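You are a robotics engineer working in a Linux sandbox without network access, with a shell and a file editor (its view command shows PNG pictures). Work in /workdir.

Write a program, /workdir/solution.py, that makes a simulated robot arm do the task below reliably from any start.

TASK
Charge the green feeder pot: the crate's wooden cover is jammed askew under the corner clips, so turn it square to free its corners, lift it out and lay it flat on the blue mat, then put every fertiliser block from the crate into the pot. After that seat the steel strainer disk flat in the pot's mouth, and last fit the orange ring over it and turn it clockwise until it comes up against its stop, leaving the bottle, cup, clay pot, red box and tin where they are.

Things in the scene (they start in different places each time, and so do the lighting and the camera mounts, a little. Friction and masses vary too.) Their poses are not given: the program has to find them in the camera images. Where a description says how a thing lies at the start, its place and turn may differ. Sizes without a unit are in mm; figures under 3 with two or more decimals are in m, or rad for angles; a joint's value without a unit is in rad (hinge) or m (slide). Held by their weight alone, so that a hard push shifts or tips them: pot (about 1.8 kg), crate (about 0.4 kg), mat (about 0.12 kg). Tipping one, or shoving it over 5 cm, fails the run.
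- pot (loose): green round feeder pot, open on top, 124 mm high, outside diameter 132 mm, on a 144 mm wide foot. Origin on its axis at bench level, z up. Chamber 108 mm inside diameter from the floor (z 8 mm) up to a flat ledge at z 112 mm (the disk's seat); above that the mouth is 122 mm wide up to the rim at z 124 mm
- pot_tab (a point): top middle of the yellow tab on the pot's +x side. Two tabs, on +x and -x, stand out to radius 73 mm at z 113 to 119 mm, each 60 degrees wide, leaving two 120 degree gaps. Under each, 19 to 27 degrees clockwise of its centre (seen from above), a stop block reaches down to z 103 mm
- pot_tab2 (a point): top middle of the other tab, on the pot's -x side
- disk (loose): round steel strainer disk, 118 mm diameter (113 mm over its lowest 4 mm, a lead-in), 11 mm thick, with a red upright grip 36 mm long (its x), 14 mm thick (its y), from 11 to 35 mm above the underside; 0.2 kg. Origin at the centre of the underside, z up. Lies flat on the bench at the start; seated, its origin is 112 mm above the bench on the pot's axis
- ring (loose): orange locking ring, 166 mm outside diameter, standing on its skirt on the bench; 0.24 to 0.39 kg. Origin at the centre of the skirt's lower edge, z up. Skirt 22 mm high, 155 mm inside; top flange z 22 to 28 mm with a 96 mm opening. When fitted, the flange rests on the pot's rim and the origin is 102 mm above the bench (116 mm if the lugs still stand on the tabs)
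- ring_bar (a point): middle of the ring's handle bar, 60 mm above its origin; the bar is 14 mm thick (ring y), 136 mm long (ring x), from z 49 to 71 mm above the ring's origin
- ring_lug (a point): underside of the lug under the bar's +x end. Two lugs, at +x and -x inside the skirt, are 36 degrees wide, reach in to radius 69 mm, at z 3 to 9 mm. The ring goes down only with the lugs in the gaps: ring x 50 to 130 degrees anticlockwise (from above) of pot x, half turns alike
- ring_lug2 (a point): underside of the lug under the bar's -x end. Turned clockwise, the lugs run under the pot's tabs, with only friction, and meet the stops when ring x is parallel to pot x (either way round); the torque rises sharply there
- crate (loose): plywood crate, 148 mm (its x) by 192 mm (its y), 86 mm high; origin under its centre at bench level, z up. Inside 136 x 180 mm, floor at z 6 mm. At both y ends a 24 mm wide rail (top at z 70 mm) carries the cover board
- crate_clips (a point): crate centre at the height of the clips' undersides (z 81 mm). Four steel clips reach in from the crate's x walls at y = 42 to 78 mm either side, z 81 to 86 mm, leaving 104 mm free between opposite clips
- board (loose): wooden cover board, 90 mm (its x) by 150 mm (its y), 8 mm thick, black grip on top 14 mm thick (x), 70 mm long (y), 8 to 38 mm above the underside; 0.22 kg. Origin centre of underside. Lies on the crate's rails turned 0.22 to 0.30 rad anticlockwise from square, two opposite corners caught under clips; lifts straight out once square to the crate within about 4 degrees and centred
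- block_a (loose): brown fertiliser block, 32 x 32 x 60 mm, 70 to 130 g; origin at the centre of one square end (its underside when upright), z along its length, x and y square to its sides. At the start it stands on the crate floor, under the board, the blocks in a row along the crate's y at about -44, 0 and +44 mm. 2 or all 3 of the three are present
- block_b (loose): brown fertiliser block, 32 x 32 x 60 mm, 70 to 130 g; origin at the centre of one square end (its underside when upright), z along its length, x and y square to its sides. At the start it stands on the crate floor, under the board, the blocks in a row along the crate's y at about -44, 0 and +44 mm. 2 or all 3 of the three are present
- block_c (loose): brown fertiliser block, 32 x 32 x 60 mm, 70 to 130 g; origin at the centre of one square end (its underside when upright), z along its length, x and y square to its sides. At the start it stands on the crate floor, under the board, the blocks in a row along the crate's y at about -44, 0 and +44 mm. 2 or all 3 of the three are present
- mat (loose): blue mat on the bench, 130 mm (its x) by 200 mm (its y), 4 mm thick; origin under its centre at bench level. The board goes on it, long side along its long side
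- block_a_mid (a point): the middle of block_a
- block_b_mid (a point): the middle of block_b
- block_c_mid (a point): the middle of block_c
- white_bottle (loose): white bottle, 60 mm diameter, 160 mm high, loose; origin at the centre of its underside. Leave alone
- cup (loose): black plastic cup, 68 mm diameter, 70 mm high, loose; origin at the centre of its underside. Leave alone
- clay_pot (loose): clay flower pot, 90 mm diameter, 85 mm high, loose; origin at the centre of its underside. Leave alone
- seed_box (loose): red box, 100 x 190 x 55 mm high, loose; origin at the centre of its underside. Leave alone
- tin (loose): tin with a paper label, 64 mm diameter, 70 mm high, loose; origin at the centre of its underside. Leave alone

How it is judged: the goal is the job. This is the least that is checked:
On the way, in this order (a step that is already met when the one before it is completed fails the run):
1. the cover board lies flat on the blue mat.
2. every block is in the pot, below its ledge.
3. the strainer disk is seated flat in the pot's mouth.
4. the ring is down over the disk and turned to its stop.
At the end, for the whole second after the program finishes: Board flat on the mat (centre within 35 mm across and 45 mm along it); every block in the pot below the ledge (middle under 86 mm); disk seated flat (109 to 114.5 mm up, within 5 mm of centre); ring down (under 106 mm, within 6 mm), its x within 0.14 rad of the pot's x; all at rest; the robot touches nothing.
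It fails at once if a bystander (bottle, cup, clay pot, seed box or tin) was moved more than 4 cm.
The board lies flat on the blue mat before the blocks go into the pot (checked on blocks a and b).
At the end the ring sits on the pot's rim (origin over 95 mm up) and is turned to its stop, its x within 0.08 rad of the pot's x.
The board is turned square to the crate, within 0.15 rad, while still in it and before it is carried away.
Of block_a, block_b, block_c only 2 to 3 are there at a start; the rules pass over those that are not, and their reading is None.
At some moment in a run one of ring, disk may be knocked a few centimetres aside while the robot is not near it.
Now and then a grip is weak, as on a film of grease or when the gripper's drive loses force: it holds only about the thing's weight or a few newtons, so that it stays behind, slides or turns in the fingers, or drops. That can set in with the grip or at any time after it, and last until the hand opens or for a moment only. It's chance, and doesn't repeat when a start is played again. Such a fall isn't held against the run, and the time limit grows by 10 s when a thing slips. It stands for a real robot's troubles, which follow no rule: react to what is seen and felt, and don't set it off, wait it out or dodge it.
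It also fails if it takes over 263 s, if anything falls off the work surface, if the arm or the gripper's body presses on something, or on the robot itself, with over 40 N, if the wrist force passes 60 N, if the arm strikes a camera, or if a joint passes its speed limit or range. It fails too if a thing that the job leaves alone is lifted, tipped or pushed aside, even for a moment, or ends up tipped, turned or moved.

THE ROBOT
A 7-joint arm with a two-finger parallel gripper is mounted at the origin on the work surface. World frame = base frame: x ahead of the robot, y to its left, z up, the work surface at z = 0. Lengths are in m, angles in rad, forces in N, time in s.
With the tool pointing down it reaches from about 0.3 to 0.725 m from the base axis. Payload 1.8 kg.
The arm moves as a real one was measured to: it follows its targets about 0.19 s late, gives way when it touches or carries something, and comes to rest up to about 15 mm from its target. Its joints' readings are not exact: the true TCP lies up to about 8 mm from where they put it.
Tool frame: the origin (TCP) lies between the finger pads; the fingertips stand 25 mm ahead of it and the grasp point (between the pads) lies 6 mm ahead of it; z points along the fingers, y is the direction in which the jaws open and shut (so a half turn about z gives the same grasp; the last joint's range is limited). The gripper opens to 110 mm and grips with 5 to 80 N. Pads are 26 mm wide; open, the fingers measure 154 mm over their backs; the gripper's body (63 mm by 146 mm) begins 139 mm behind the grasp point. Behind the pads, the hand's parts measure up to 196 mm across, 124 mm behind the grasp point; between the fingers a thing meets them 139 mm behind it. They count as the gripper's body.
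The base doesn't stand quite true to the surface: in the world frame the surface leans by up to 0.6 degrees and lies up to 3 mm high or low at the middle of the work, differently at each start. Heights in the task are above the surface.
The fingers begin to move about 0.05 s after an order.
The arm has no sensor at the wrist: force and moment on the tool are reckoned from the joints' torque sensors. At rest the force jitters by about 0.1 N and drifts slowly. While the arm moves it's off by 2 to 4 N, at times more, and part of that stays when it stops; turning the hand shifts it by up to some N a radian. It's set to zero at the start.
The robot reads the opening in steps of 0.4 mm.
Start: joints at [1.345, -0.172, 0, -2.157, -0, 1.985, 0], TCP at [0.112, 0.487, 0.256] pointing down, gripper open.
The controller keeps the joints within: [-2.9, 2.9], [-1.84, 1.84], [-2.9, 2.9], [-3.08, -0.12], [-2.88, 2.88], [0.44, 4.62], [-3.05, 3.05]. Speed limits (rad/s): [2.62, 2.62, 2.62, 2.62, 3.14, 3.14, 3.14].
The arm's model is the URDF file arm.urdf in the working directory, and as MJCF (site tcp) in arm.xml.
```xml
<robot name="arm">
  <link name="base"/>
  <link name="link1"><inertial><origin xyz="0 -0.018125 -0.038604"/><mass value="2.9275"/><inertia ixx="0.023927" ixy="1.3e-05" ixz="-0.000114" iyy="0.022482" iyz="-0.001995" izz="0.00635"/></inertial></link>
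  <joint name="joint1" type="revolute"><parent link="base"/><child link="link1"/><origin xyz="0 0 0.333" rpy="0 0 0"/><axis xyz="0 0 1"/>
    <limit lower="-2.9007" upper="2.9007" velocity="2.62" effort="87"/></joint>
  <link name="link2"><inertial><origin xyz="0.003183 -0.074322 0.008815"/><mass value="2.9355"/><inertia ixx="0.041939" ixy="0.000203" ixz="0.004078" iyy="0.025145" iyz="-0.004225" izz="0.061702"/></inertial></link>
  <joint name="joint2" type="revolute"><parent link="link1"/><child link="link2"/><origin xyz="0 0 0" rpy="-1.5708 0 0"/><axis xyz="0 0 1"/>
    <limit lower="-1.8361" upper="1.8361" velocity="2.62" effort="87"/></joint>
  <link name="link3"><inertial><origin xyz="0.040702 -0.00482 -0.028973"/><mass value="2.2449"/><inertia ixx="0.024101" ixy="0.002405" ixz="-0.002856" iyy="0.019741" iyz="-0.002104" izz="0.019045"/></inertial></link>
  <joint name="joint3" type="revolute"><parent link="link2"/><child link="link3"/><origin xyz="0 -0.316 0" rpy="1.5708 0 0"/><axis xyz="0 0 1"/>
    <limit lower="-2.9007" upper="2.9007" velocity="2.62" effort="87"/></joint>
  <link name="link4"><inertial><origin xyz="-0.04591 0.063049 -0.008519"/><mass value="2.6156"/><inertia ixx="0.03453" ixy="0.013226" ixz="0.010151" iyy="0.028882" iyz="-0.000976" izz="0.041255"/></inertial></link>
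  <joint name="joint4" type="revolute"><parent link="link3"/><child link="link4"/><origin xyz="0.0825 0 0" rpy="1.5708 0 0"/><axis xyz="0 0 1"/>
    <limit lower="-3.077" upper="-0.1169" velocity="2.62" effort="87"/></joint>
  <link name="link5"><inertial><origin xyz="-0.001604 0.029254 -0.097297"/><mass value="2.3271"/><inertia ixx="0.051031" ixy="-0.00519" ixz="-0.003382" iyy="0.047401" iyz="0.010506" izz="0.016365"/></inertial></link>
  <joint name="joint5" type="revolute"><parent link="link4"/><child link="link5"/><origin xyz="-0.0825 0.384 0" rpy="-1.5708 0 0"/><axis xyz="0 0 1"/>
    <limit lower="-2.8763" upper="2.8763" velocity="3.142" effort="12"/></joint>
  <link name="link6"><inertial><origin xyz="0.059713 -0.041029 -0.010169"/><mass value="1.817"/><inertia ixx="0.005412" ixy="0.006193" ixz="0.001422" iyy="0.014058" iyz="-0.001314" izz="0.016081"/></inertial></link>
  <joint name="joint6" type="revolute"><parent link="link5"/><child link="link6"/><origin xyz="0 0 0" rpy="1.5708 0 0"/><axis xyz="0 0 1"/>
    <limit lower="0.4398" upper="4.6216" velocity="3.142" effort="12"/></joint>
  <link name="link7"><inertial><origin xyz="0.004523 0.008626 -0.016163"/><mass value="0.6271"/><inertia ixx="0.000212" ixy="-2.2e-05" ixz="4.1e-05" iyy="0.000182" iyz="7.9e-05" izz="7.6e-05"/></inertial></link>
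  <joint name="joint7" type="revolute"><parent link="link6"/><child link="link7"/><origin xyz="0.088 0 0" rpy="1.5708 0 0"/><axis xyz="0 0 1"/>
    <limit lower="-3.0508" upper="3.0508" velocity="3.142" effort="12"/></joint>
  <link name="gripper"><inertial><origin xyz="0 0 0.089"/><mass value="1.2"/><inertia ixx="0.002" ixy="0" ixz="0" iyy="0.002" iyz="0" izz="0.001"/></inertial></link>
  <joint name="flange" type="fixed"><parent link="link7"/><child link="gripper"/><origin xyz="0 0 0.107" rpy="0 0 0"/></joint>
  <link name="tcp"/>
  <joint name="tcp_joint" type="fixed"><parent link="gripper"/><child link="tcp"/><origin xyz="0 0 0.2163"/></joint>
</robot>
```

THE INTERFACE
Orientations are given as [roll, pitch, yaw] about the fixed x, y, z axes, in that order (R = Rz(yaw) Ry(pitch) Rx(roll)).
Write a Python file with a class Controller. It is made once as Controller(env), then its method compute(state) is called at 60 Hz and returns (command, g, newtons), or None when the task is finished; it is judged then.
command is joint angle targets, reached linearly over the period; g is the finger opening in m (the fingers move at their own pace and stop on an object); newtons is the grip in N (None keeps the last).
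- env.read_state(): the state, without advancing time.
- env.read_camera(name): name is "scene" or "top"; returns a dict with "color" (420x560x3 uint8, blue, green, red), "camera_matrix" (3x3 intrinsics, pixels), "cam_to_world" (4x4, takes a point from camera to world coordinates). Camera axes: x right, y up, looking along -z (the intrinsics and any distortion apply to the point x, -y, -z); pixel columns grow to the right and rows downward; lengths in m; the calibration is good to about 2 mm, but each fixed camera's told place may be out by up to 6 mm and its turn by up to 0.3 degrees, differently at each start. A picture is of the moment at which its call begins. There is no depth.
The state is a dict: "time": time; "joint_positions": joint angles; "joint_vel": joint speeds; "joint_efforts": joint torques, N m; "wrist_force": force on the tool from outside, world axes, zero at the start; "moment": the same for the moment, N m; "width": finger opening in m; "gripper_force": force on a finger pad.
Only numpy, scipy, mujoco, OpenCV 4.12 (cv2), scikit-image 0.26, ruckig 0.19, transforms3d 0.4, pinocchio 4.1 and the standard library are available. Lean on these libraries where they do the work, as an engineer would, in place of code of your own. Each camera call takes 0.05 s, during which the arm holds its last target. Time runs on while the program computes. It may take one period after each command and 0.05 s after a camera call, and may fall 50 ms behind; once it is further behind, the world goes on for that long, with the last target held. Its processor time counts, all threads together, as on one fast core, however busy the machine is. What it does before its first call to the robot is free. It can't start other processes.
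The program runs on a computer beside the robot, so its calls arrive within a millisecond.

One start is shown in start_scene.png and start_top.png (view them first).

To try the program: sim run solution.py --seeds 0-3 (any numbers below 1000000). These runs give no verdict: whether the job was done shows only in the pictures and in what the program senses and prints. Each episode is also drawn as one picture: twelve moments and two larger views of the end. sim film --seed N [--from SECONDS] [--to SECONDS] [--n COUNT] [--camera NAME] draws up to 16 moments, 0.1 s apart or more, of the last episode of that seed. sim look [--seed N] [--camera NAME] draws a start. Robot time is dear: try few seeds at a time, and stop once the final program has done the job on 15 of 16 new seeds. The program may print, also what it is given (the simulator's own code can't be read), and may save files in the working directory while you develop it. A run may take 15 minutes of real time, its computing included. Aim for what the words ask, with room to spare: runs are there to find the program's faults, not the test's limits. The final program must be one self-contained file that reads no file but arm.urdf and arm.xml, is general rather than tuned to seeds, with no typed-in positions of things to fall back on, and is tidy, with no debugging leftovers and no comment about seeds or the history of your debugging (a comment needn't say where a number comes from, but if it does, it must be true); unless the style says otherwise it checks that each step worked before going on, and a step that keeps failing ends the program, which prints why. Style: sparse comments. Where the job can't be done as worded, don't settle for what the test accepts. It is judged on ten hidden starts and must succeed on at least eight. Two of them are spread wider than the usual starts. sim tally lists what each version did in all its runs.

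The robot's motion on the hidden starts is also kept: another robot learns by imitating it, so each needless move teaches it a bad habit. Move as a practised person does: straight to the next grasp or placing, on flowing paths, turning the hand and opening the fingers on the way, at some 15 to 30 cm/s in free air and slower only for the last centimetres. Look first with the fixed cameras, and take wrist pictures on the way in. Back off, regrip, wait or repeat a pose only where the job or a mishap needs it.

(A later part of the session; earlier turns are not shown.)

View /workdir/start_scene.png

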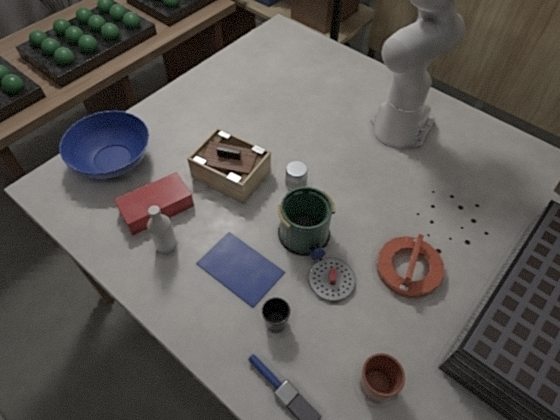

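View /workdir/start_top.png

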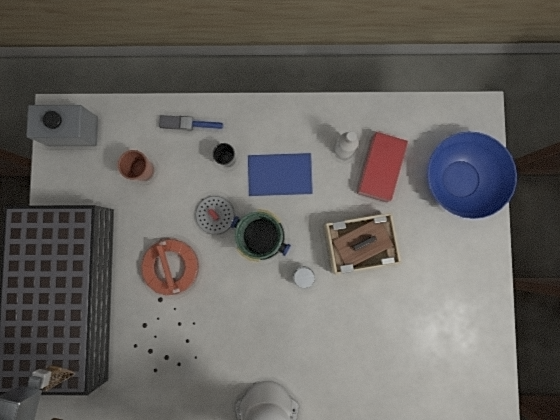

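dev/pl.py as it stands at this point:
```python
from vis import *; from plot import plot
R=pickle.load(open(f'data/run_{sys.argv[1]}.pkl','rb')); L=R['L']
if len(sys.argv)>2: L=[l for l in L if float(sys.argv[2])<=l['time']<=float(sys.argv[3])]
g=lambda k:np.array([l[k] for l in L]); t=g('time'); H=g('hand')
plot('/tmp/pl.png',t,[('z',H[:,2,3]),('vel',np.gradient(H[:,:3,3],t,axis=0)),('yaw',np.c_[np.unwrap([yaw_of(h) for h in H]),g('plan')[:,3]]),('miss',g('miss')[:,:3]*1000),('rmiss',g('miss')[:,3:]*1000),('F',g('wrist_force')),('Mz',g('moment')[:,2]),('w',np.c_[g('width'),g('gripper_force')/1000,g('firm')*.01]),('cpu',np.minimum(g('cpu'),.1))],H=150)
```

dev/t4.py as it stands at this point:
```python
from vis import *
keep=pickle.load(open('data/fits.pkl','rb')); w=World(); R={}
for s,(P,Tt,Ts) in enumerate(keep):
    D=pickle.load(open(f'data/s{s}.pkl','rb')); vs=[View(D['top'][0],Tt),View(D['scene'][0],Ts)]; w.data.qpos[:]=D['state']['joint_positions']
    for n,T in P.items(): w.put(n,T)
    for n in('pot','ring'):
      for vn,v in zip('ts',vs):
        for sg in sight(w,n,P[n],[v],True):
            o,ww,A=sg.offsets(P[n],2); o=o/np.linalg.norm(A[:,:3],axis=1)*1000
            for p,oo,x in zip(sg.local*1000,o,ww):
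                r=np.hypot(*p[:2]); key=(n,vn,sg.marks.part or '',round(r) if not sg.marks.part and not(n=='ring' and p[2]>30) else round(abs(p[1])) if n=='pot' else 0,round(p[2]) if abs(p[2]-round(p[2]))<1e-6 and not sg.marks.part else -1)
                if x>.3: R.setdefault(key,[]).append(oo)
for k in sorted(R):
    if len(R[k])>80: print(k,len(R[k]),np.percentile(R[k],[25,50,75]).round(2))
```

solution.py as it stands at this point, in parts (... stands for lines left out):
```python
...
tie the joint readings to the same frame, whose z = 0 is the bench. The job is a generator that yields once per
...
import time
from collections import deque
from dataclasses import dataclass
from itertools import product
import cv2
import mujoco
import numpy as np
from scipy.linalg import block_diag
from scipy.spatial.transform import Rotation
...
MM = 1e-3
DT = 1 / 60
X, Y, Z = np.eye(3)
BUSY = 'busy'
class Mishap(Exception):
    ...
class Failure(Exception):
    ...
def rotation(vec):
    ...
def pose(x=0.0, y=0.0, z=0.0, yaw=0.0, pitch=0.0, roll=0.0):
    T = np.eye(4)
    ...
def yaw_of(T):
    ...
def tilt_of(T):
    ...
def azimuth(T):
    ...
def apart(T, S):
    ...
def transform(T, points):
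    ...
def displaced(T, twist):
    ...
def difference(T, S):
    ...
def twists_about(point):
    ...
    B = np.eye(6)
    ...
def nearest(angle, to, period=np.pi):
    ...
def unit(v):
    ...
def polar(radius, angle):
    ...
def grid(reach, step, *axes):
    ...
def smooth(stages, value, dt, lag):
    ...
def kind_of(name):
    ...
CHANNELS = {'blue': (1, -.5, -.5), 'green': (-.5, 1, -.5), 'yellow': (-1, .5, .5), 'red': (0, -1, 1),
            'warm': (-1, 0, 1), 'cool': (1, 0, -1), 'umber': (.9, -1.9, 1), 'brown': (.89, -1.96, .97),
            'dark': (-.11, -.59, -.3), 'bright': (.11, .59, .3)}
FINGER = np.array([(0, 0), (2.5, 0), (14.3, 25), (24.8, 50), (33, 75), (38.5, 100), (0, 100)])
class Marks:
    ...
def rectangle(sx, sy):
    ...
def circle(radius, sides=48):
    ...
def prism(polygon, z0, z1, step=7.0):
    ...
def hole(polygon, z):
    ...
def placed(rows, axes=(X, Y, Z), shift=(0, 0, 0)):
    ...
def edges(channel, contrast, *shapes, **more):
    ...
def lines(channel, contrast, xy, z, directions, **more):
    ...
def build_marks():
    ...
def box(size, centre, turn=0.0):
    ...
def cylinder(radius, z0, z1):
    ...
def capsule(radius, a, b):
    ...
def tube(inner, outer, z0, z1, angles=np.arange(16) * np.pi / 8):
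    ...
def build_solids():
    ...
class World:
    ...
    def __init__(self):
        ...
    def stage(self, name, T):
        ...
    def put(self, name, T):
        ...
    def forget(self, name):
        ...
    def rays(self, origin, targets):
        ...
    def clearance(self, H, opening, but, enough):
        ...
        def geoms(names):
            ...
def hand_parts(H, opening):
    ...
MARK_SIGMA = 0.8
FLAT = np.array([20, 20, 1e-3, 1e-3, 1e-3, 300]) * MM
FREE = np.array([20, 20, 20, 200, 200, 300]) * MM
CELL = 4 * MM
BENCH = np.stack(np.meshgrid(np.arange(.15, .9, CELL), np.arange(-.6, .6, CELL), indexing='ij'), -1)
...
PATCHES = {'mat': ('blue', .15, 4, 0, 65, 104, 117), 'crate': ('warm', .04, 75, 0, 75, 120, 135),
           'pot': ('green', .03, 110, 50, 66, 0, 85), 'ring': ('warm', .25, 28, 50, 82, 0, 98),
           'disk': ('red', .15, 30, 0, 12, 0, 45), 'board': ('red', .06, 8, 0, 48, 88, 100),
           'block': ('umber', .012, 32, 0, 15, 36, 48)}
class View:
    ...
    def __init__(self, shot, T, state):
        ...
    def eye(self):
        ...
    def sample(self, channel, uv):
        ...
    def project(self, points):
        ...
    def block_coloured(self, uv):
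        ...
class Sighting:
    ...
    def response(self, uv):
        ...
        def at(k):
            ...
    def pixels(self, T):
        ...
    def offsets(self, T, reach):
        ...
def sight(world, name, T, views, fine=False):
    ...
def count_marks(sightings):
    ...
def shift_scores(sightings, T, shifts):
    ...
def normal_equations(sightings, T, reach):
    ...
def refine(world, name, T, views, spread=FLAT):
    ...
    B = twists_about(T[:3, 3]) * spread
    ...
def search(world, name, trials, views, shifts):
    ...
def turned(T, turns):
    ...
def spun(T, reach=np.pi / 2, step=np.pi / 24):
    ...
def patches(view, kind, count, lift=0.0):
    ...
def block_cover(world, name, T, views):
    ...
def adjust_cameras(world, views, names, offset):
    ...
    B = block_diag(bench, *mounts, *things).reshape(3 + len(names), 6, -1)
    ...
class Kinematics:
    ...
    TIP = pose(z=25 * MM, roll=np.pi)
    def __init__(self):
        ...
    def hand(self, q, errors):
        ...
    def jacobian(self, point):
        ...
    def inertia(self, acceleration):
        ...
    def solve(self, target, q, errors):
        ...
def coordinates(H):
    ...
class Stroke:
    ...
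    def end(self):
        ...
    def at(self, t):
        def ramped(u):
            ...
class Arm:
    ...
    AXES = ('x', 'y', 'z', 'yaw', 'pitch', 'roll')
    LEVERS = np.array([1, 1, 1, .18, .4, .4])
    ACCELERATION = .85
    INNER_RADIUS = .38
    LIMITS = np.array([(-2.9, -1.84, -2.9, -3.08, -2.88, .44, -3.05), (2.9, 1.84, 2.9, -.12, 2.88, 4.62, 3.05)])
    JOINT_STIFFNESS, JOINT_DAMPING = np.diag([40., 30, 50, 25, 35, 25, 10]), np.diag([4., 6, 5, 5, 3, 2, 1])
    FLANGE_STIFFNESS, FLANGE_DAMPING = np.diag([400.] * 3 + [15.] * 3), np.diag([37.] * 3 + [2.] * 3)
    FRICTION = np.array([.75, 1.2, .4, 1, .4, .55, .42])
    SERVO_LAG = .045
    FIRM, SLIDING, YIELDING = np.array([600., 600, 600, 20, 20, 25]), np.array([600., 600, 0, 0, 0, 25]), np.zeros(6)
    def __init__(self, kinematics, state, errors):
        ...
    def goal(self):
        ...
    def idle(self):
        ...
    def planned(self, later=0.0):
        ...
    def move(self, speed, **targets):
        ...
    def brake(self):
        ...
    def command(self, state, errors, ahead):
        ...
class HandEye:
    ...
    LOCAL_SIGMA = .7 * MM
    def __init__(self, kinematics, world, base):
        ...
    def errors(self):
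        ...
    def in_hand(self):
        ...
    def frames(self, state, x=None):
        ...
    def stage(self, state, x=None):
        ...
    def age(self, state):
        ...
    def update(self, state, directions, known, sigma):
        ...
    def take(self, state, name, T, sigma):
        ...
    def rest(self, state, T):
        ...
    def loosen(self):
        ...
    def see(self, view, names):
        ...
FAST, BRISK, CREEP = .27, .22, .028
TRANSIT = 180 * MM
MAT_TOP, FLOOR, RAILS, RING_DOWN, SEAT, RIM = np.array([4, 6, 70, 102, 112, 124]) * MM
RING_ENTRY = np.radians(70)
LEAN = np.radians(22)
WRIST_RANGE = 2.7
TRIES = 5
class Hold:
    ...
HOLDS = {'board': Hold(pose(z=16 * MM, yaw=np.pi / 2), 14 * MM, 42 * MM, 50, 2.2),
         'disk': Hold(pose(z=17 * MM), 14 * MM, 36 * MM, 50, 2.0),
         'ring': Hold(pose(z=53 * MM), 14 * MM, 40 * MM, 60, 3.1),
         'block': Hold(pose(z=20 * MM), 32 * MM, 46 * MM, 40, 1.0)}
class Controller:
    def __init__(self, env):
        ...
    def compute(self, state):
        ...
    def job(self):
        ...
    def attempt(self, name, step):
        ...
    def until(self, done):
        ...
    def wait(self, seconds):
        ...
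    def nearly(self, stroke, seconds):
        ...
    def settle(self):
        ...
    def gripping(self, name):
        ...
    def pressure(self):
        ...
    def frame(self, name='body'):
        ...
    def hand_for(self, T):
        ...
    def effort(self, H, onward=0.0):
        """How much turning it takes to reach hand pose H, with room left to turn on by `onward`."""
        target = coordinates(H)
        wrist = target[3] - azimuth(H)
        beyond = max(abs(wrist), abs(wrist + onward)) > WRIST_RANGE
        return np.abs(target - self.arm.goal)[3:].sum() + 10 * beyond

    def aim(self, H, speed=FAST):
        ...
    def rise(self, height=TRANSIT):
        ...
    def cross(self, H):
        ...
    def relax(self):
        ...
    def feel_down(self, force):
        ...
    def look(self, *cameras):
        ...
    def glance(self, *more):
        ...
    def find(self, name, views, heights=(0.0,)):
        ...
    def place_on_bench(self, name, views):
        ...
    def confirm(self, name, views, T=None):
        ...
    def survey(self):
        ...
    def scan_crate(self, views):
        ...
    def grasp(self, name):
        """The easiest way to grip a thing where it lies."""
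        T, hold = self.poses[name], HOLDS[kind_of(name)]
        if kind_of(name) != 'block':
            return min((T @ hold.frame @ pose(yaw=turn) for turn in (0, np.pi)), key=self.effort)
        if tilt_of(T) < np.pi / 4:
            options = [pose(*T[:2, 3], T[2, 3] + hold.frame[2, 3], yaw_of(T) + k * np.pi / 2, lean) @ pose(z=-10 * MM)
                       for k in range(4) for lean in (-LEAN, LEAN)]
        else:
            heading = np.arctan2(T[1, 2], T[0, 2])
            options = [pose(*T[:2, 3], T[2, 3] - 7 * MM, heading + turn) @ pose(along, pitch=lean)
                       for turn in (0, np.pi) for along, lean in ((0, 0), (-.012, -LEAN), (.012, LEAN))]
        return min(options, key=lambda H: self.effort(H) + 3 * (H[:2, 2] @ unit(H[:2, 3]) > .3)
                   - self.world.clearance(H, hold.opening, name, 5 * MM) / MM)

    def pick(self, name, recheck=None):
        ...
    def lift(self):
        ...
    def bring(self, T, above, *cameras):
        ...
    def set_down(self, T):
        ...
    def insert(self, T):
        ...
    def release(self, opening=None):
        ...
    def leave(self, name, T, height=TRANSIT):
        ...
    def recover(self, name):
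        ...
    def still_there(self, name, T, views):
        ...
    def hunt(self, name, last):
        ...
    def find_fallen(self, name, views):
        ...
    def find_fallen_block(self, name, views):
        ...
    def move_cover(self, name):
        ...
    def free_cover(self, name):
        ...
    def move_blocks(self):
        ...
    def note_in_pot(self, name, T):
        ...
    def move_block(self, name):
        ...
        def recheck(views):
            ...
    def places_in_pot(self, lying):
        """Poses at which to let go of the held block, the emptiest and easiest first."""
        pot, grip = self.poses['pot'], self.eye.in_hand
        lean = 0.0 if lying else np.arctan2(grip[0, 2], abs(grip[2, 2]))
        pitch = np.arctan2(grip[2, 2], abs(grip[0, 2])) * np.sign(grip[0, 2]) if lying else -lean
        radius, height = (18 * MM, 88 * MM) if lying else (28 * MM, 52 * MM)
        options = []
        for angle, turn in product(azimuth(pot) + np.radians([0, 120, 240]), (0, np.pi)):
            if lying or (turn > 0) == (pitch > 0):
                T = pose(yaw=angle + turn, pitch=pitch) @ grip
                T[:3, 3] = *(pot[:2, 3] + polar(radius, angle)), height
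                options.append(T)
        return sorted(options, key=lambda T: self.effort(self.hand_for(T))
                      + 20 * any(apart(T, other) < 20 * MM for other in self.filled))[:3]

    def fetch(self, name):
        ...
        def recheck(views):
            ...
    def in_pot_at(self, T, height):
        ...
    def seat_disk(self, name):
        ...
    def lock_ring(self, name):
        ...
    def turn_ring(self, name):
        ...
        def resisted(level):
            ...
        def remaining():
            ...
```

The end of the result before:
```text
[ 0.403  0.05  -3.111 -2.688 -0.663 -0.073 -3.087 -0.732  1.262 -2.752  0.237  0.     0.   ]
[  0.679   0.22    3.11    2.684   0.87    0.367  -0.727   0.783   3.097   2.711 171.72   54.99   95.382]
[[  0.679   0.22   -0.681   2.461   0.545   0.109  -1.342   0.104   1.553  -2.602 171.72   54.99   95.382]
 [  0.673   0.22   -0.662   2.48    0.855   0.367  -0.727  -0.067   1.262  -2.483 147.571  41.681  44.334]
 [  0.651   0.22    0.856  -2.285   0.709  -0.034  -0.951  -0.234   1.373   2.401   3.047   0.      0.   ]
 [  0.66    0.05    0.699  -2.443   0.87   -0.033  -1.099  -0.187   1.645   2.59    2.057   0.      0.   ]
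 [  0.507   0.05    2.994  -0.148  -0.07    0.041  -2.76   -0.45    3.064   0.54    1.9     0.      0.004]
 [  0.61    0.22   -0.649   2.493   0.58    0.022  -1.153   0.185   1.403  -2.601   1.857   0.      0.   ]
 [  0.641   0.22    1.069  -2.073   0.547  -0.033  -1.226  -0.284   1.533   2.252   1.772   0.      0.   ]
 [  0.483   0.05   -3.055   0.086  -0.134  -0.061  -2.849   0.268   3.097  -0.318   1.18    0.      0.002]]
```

```bash
cd /workdir; python - <<'E'
s=open('solution.py').read()
s=s.replace('''        """How much turning it takes to reach hand pose H, with room left to turn on by `onward`."""
        target = coordinates(H)
        wrist = target[3] - azimuth(H)
        beyond = max(abs(wrist), abs(wrist + onward)) > WRIST_RANGE
        return np.abs(target - self.arm.goal)[3:].sum() + 10 * beyond
''','''        """How much turning it takes to reach hand pose H; more if that, or turning on by `onward`, strains the arm."""
        target = coordinates(H)
        twist = target[3] - azimuth(H)
        wrist = transform(H, Z * .348)
        span = np.hypot(np.linalg.norm(wrist[:2]) - .088, wrist[2] - .333 + np.array([0, TRANSIT]))
        strained = max(abs(twist), abs(twist + onward)) > WRIST_RANGE or span.min() < .235 or span.max() > .7
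        return np.abs(target - self.arm.goal)[3:].sum() + 10 * strained
''')
s=s.replace("for k in range(4) for lean in (-LEAN, LEAN)]","for k in range(4) for lean in (-LEAN, 0, LEAN)]")
s=s.replace("""self.effort(H) + 3 * (H[:2, 2] @ unit(H[:2, 3]) > .3)
""","""self.effort(H) + 6 * ((tilt_of(H) < .1) == (tilt_of(T) < np.pi / 4))
""")
s=s.replace("""        radius, height = (18 * MM, 88 * MM) if lying else (28 * MM, 52 * MM)
""","""        radius, height = (18 * MM, 88 * MM) if lying else (28 * MM, np.interp(abs(lean), (0, LEAN), (82, 52)) * MM)
""")
open('solution.py','w').write(s)
import pickle,numpy as np
K=pickle.load(open('data/fits.pkl','rb'))
for n in K[0][0]:
    r=[np.linalg.norm(k[0][n][:2,3]) for k in K]; print(n,np.round([min(r),max(r)],3))
E
cat > dev/go.sh <<'E'
#!/bin/bash
cd /workdir; seeds=$1; shift; cat solution.py "$@" dev/logtail.py > dev/run.py; sim run dev/run.py --seeds $seeds
E
chmod +x dev/go.sh; time dev/go.sh 3-6
```

```text
pot [0.472 0.616]
mat [0.599 0.717]
ring [0.467 0.696]
disk [0.432 0.721]
crate [0.452 0.654]
board [0.451 0.654]
seed 3: ran (42.53 s, 0.3 s of it while the program computed)
  peaks (forces smoothed over 0.04 s; joint_speed as a share of its limit): {'wrist_N': 8.44, 'joint_speed': 0.68}
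  printed:
    [4.8]   pick board True 0.0116 [  0.1  -0.  -15.5]
    [9.2]   set_down board 0.0021 off [ 0.4 -0.5]
    [10.0]   scan_crate ('block0', [-1.0, -47.0], 0.0) ('block2', [-5.0, 46.0], -0.01)
    [11.0]   scan_crate ('block0', [-1.0, -47.0], 0.0) ('block2', [-2.0, 46.0], -0.01)
    [12.9]   pick block0 True 0.0299 [ 7.6 -0.  -7.6]
    [13.6]   scan_crate ('block2', [-4.0, 47.0], -0.02)
    [18.0]   scan_crate ('block2', [-4.0, 46.0], -0.03)
    [19.9]   pick block2 True 0.0299 [-7.9  0.  -7.9]
    [26.7]   pick disk True 0.0116 [  0.7  -0.  -16.3]
    [30.4]   set_down disk -0.0003 off [1.5 0.3]
    [33.8]   pick ring True 0.0116 [  0.2   0.  -52.7]
    [38.1]   set_down ring 0.0004 off [1.6 0.3]
    [40.2]   turn_ring -0.0583
    [41.2] Done: cover on the mat, 2 blocks in the pot, disk seated, ring at its stop
    [41.2] log 484414
seed 4: ran (57.54 s, 0.56 s of it while the program computed)
  peaks (forces smoothed over 0.04 s; joint_speed as a share of its limit): {'wrist_N': 6.67, 'joint_speed': 0.69}
  printed:
    [5.4]   pick board True 0.012 [  0.3  -0.  -15.9]
    [10.3]   set_down board -0.0006 off [0.8 0.3]
    [11.1]   scan_crate ('block0', [-0.0, -44.0], -0.0) ('block1', [4.0, 0.0], 0.03) ('block2', [3.0, 47.0], -0.01)
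    [12.5]   scan_crate ('block0', [-0.0, -44.0], -0.0) ('block1', [4.0, 0.0], 0.03) ('block2', [3.0, 47.0], -0.01)
    [14.4]   pick block0 True 0.0299 [ 7.6 -0.  -7.6]
    [15.1]   scan_crate ('block1', [6.0, 7.0], -0.08) ('block2', [9.0, 46.0], -0.02)
    [20.6]   scan_crate ('block1', [8.0, 9.0], -0.07) ('block2', [5.0, 45.0], -0.04)
    [23.2]   pick block1 True 0.0299 [-7.9  0.  -8.8]
    [24.0]   scan_crate ('block2', [0.0, 47.0], -0.03)
    [29.4]   scan_crate ('block2', [0.0, 47.0], -0.03)
    [31.3]   pick block2 True 0.0299 [-7.8  0.  -8.6]
    [32.5] Trying again: something is in the way of the hand
    [38.6] Trying again: something is in the way of the hand
    [41.5]   pick disk True 0.0116 [  0.    0.  -17.1]
    [45.2]   set_down disk 0.0008 off [ 0.7 -0. ]
    [48.5]   pick ring True 0.0116 [  1.1   0.  -52.8]
    [52.7]   set_down ring 0.0005 off [1.8 0.2]
    [55.2]   turn_ring -0.1161
    [56.1] Done: cover on the mat, 3 blocks in the pot, disk seated, ring at its stop
    [56.1] log 494268
seed 5: ran (48.18 s, 0.39 s of it while the program computed)
  peaks (forces smoothed over 0.04 s; joint_speed as a share of its limit): {'wrist_N': 8.68, 'joint_speed': 0.56}
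  printed:
    [4.8]   pick board True 0.012 [  0.   -0.  -15.2]
    [8.9]   set_down board 0.0001 off [ 0.7 -0.1]
    [9.6]   scan_crate ('block1', [-0.0, -0.0], -0.02) ('block2', [-0.0, 42.0], -0.09)
    [10.1]   scan_crate ('block1', [-2.0, 2.0], -0.13) ('block2', [2.0, 44.0], -0.2)
    [12.0]   pick block1 True 0.0299 [ 6.5  0.  -7.5]
    [12.8]   scan_crate ('block2', [-2.0, 45.0], -0.07)
    [17.3]   scan_crate ('block2', [-2.0, 45.0], -0.07)
    [19.2]   pick block2 True 0.0299 [-7.3  0.  -8.1]
    [25.9]   pick disk True 0.0116 [  0.1   0.  -15.6]
    [29.2]   set_down disk 0.0006 off [ 1.2 -0.6]
    [32.2]   pick ring True 0.0116 [  0.   -0.  -52.9]
    [35.2] Trying again: the ring slipped in the fingers
    [38.8]   confirm pot False
    [43.3]   pick ring True 0.0105 [ -0.2  -0.  -52.4]
    [45.9]   turn_ring -0.113
    [46.8] Done: cover on the mat, 2 blocks in the pot, disk seated, ring at its stop
    [46.8] log 474283
seed 6: ran (1.4 s)
  peaks (forces smoothed over 0.04 s; joint_speed as a share of its limit): {'wrist_N': 0.04, 'joint_speed': 0.0}
  printed:
    [0.0] Stopped: the pot is nowhere to be seen
    [0.0] log 474609
seed 3 drawn, picture: /workdir/pics/film_34_3.png
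seed 4 drawn, picture: /workdir/pics/film_34_4.png
seed 5 drawn, picture: /workdir/pics/film_34_5.png
4 run

real	2m43.988s
user	0m0.078s
sys	0m0.014s
```

View /workdir/pics/film_34_4.png

View /workdir/pics/film_34_5.png

```bash
cd /workdir; python dev/pl.py 494268 11 42; cp /tmp/pl.png /tmp/pl2.png; python dev/pl.py 474283 26 47
```

View /tmp/pl2.png

View /tmp/pl.png

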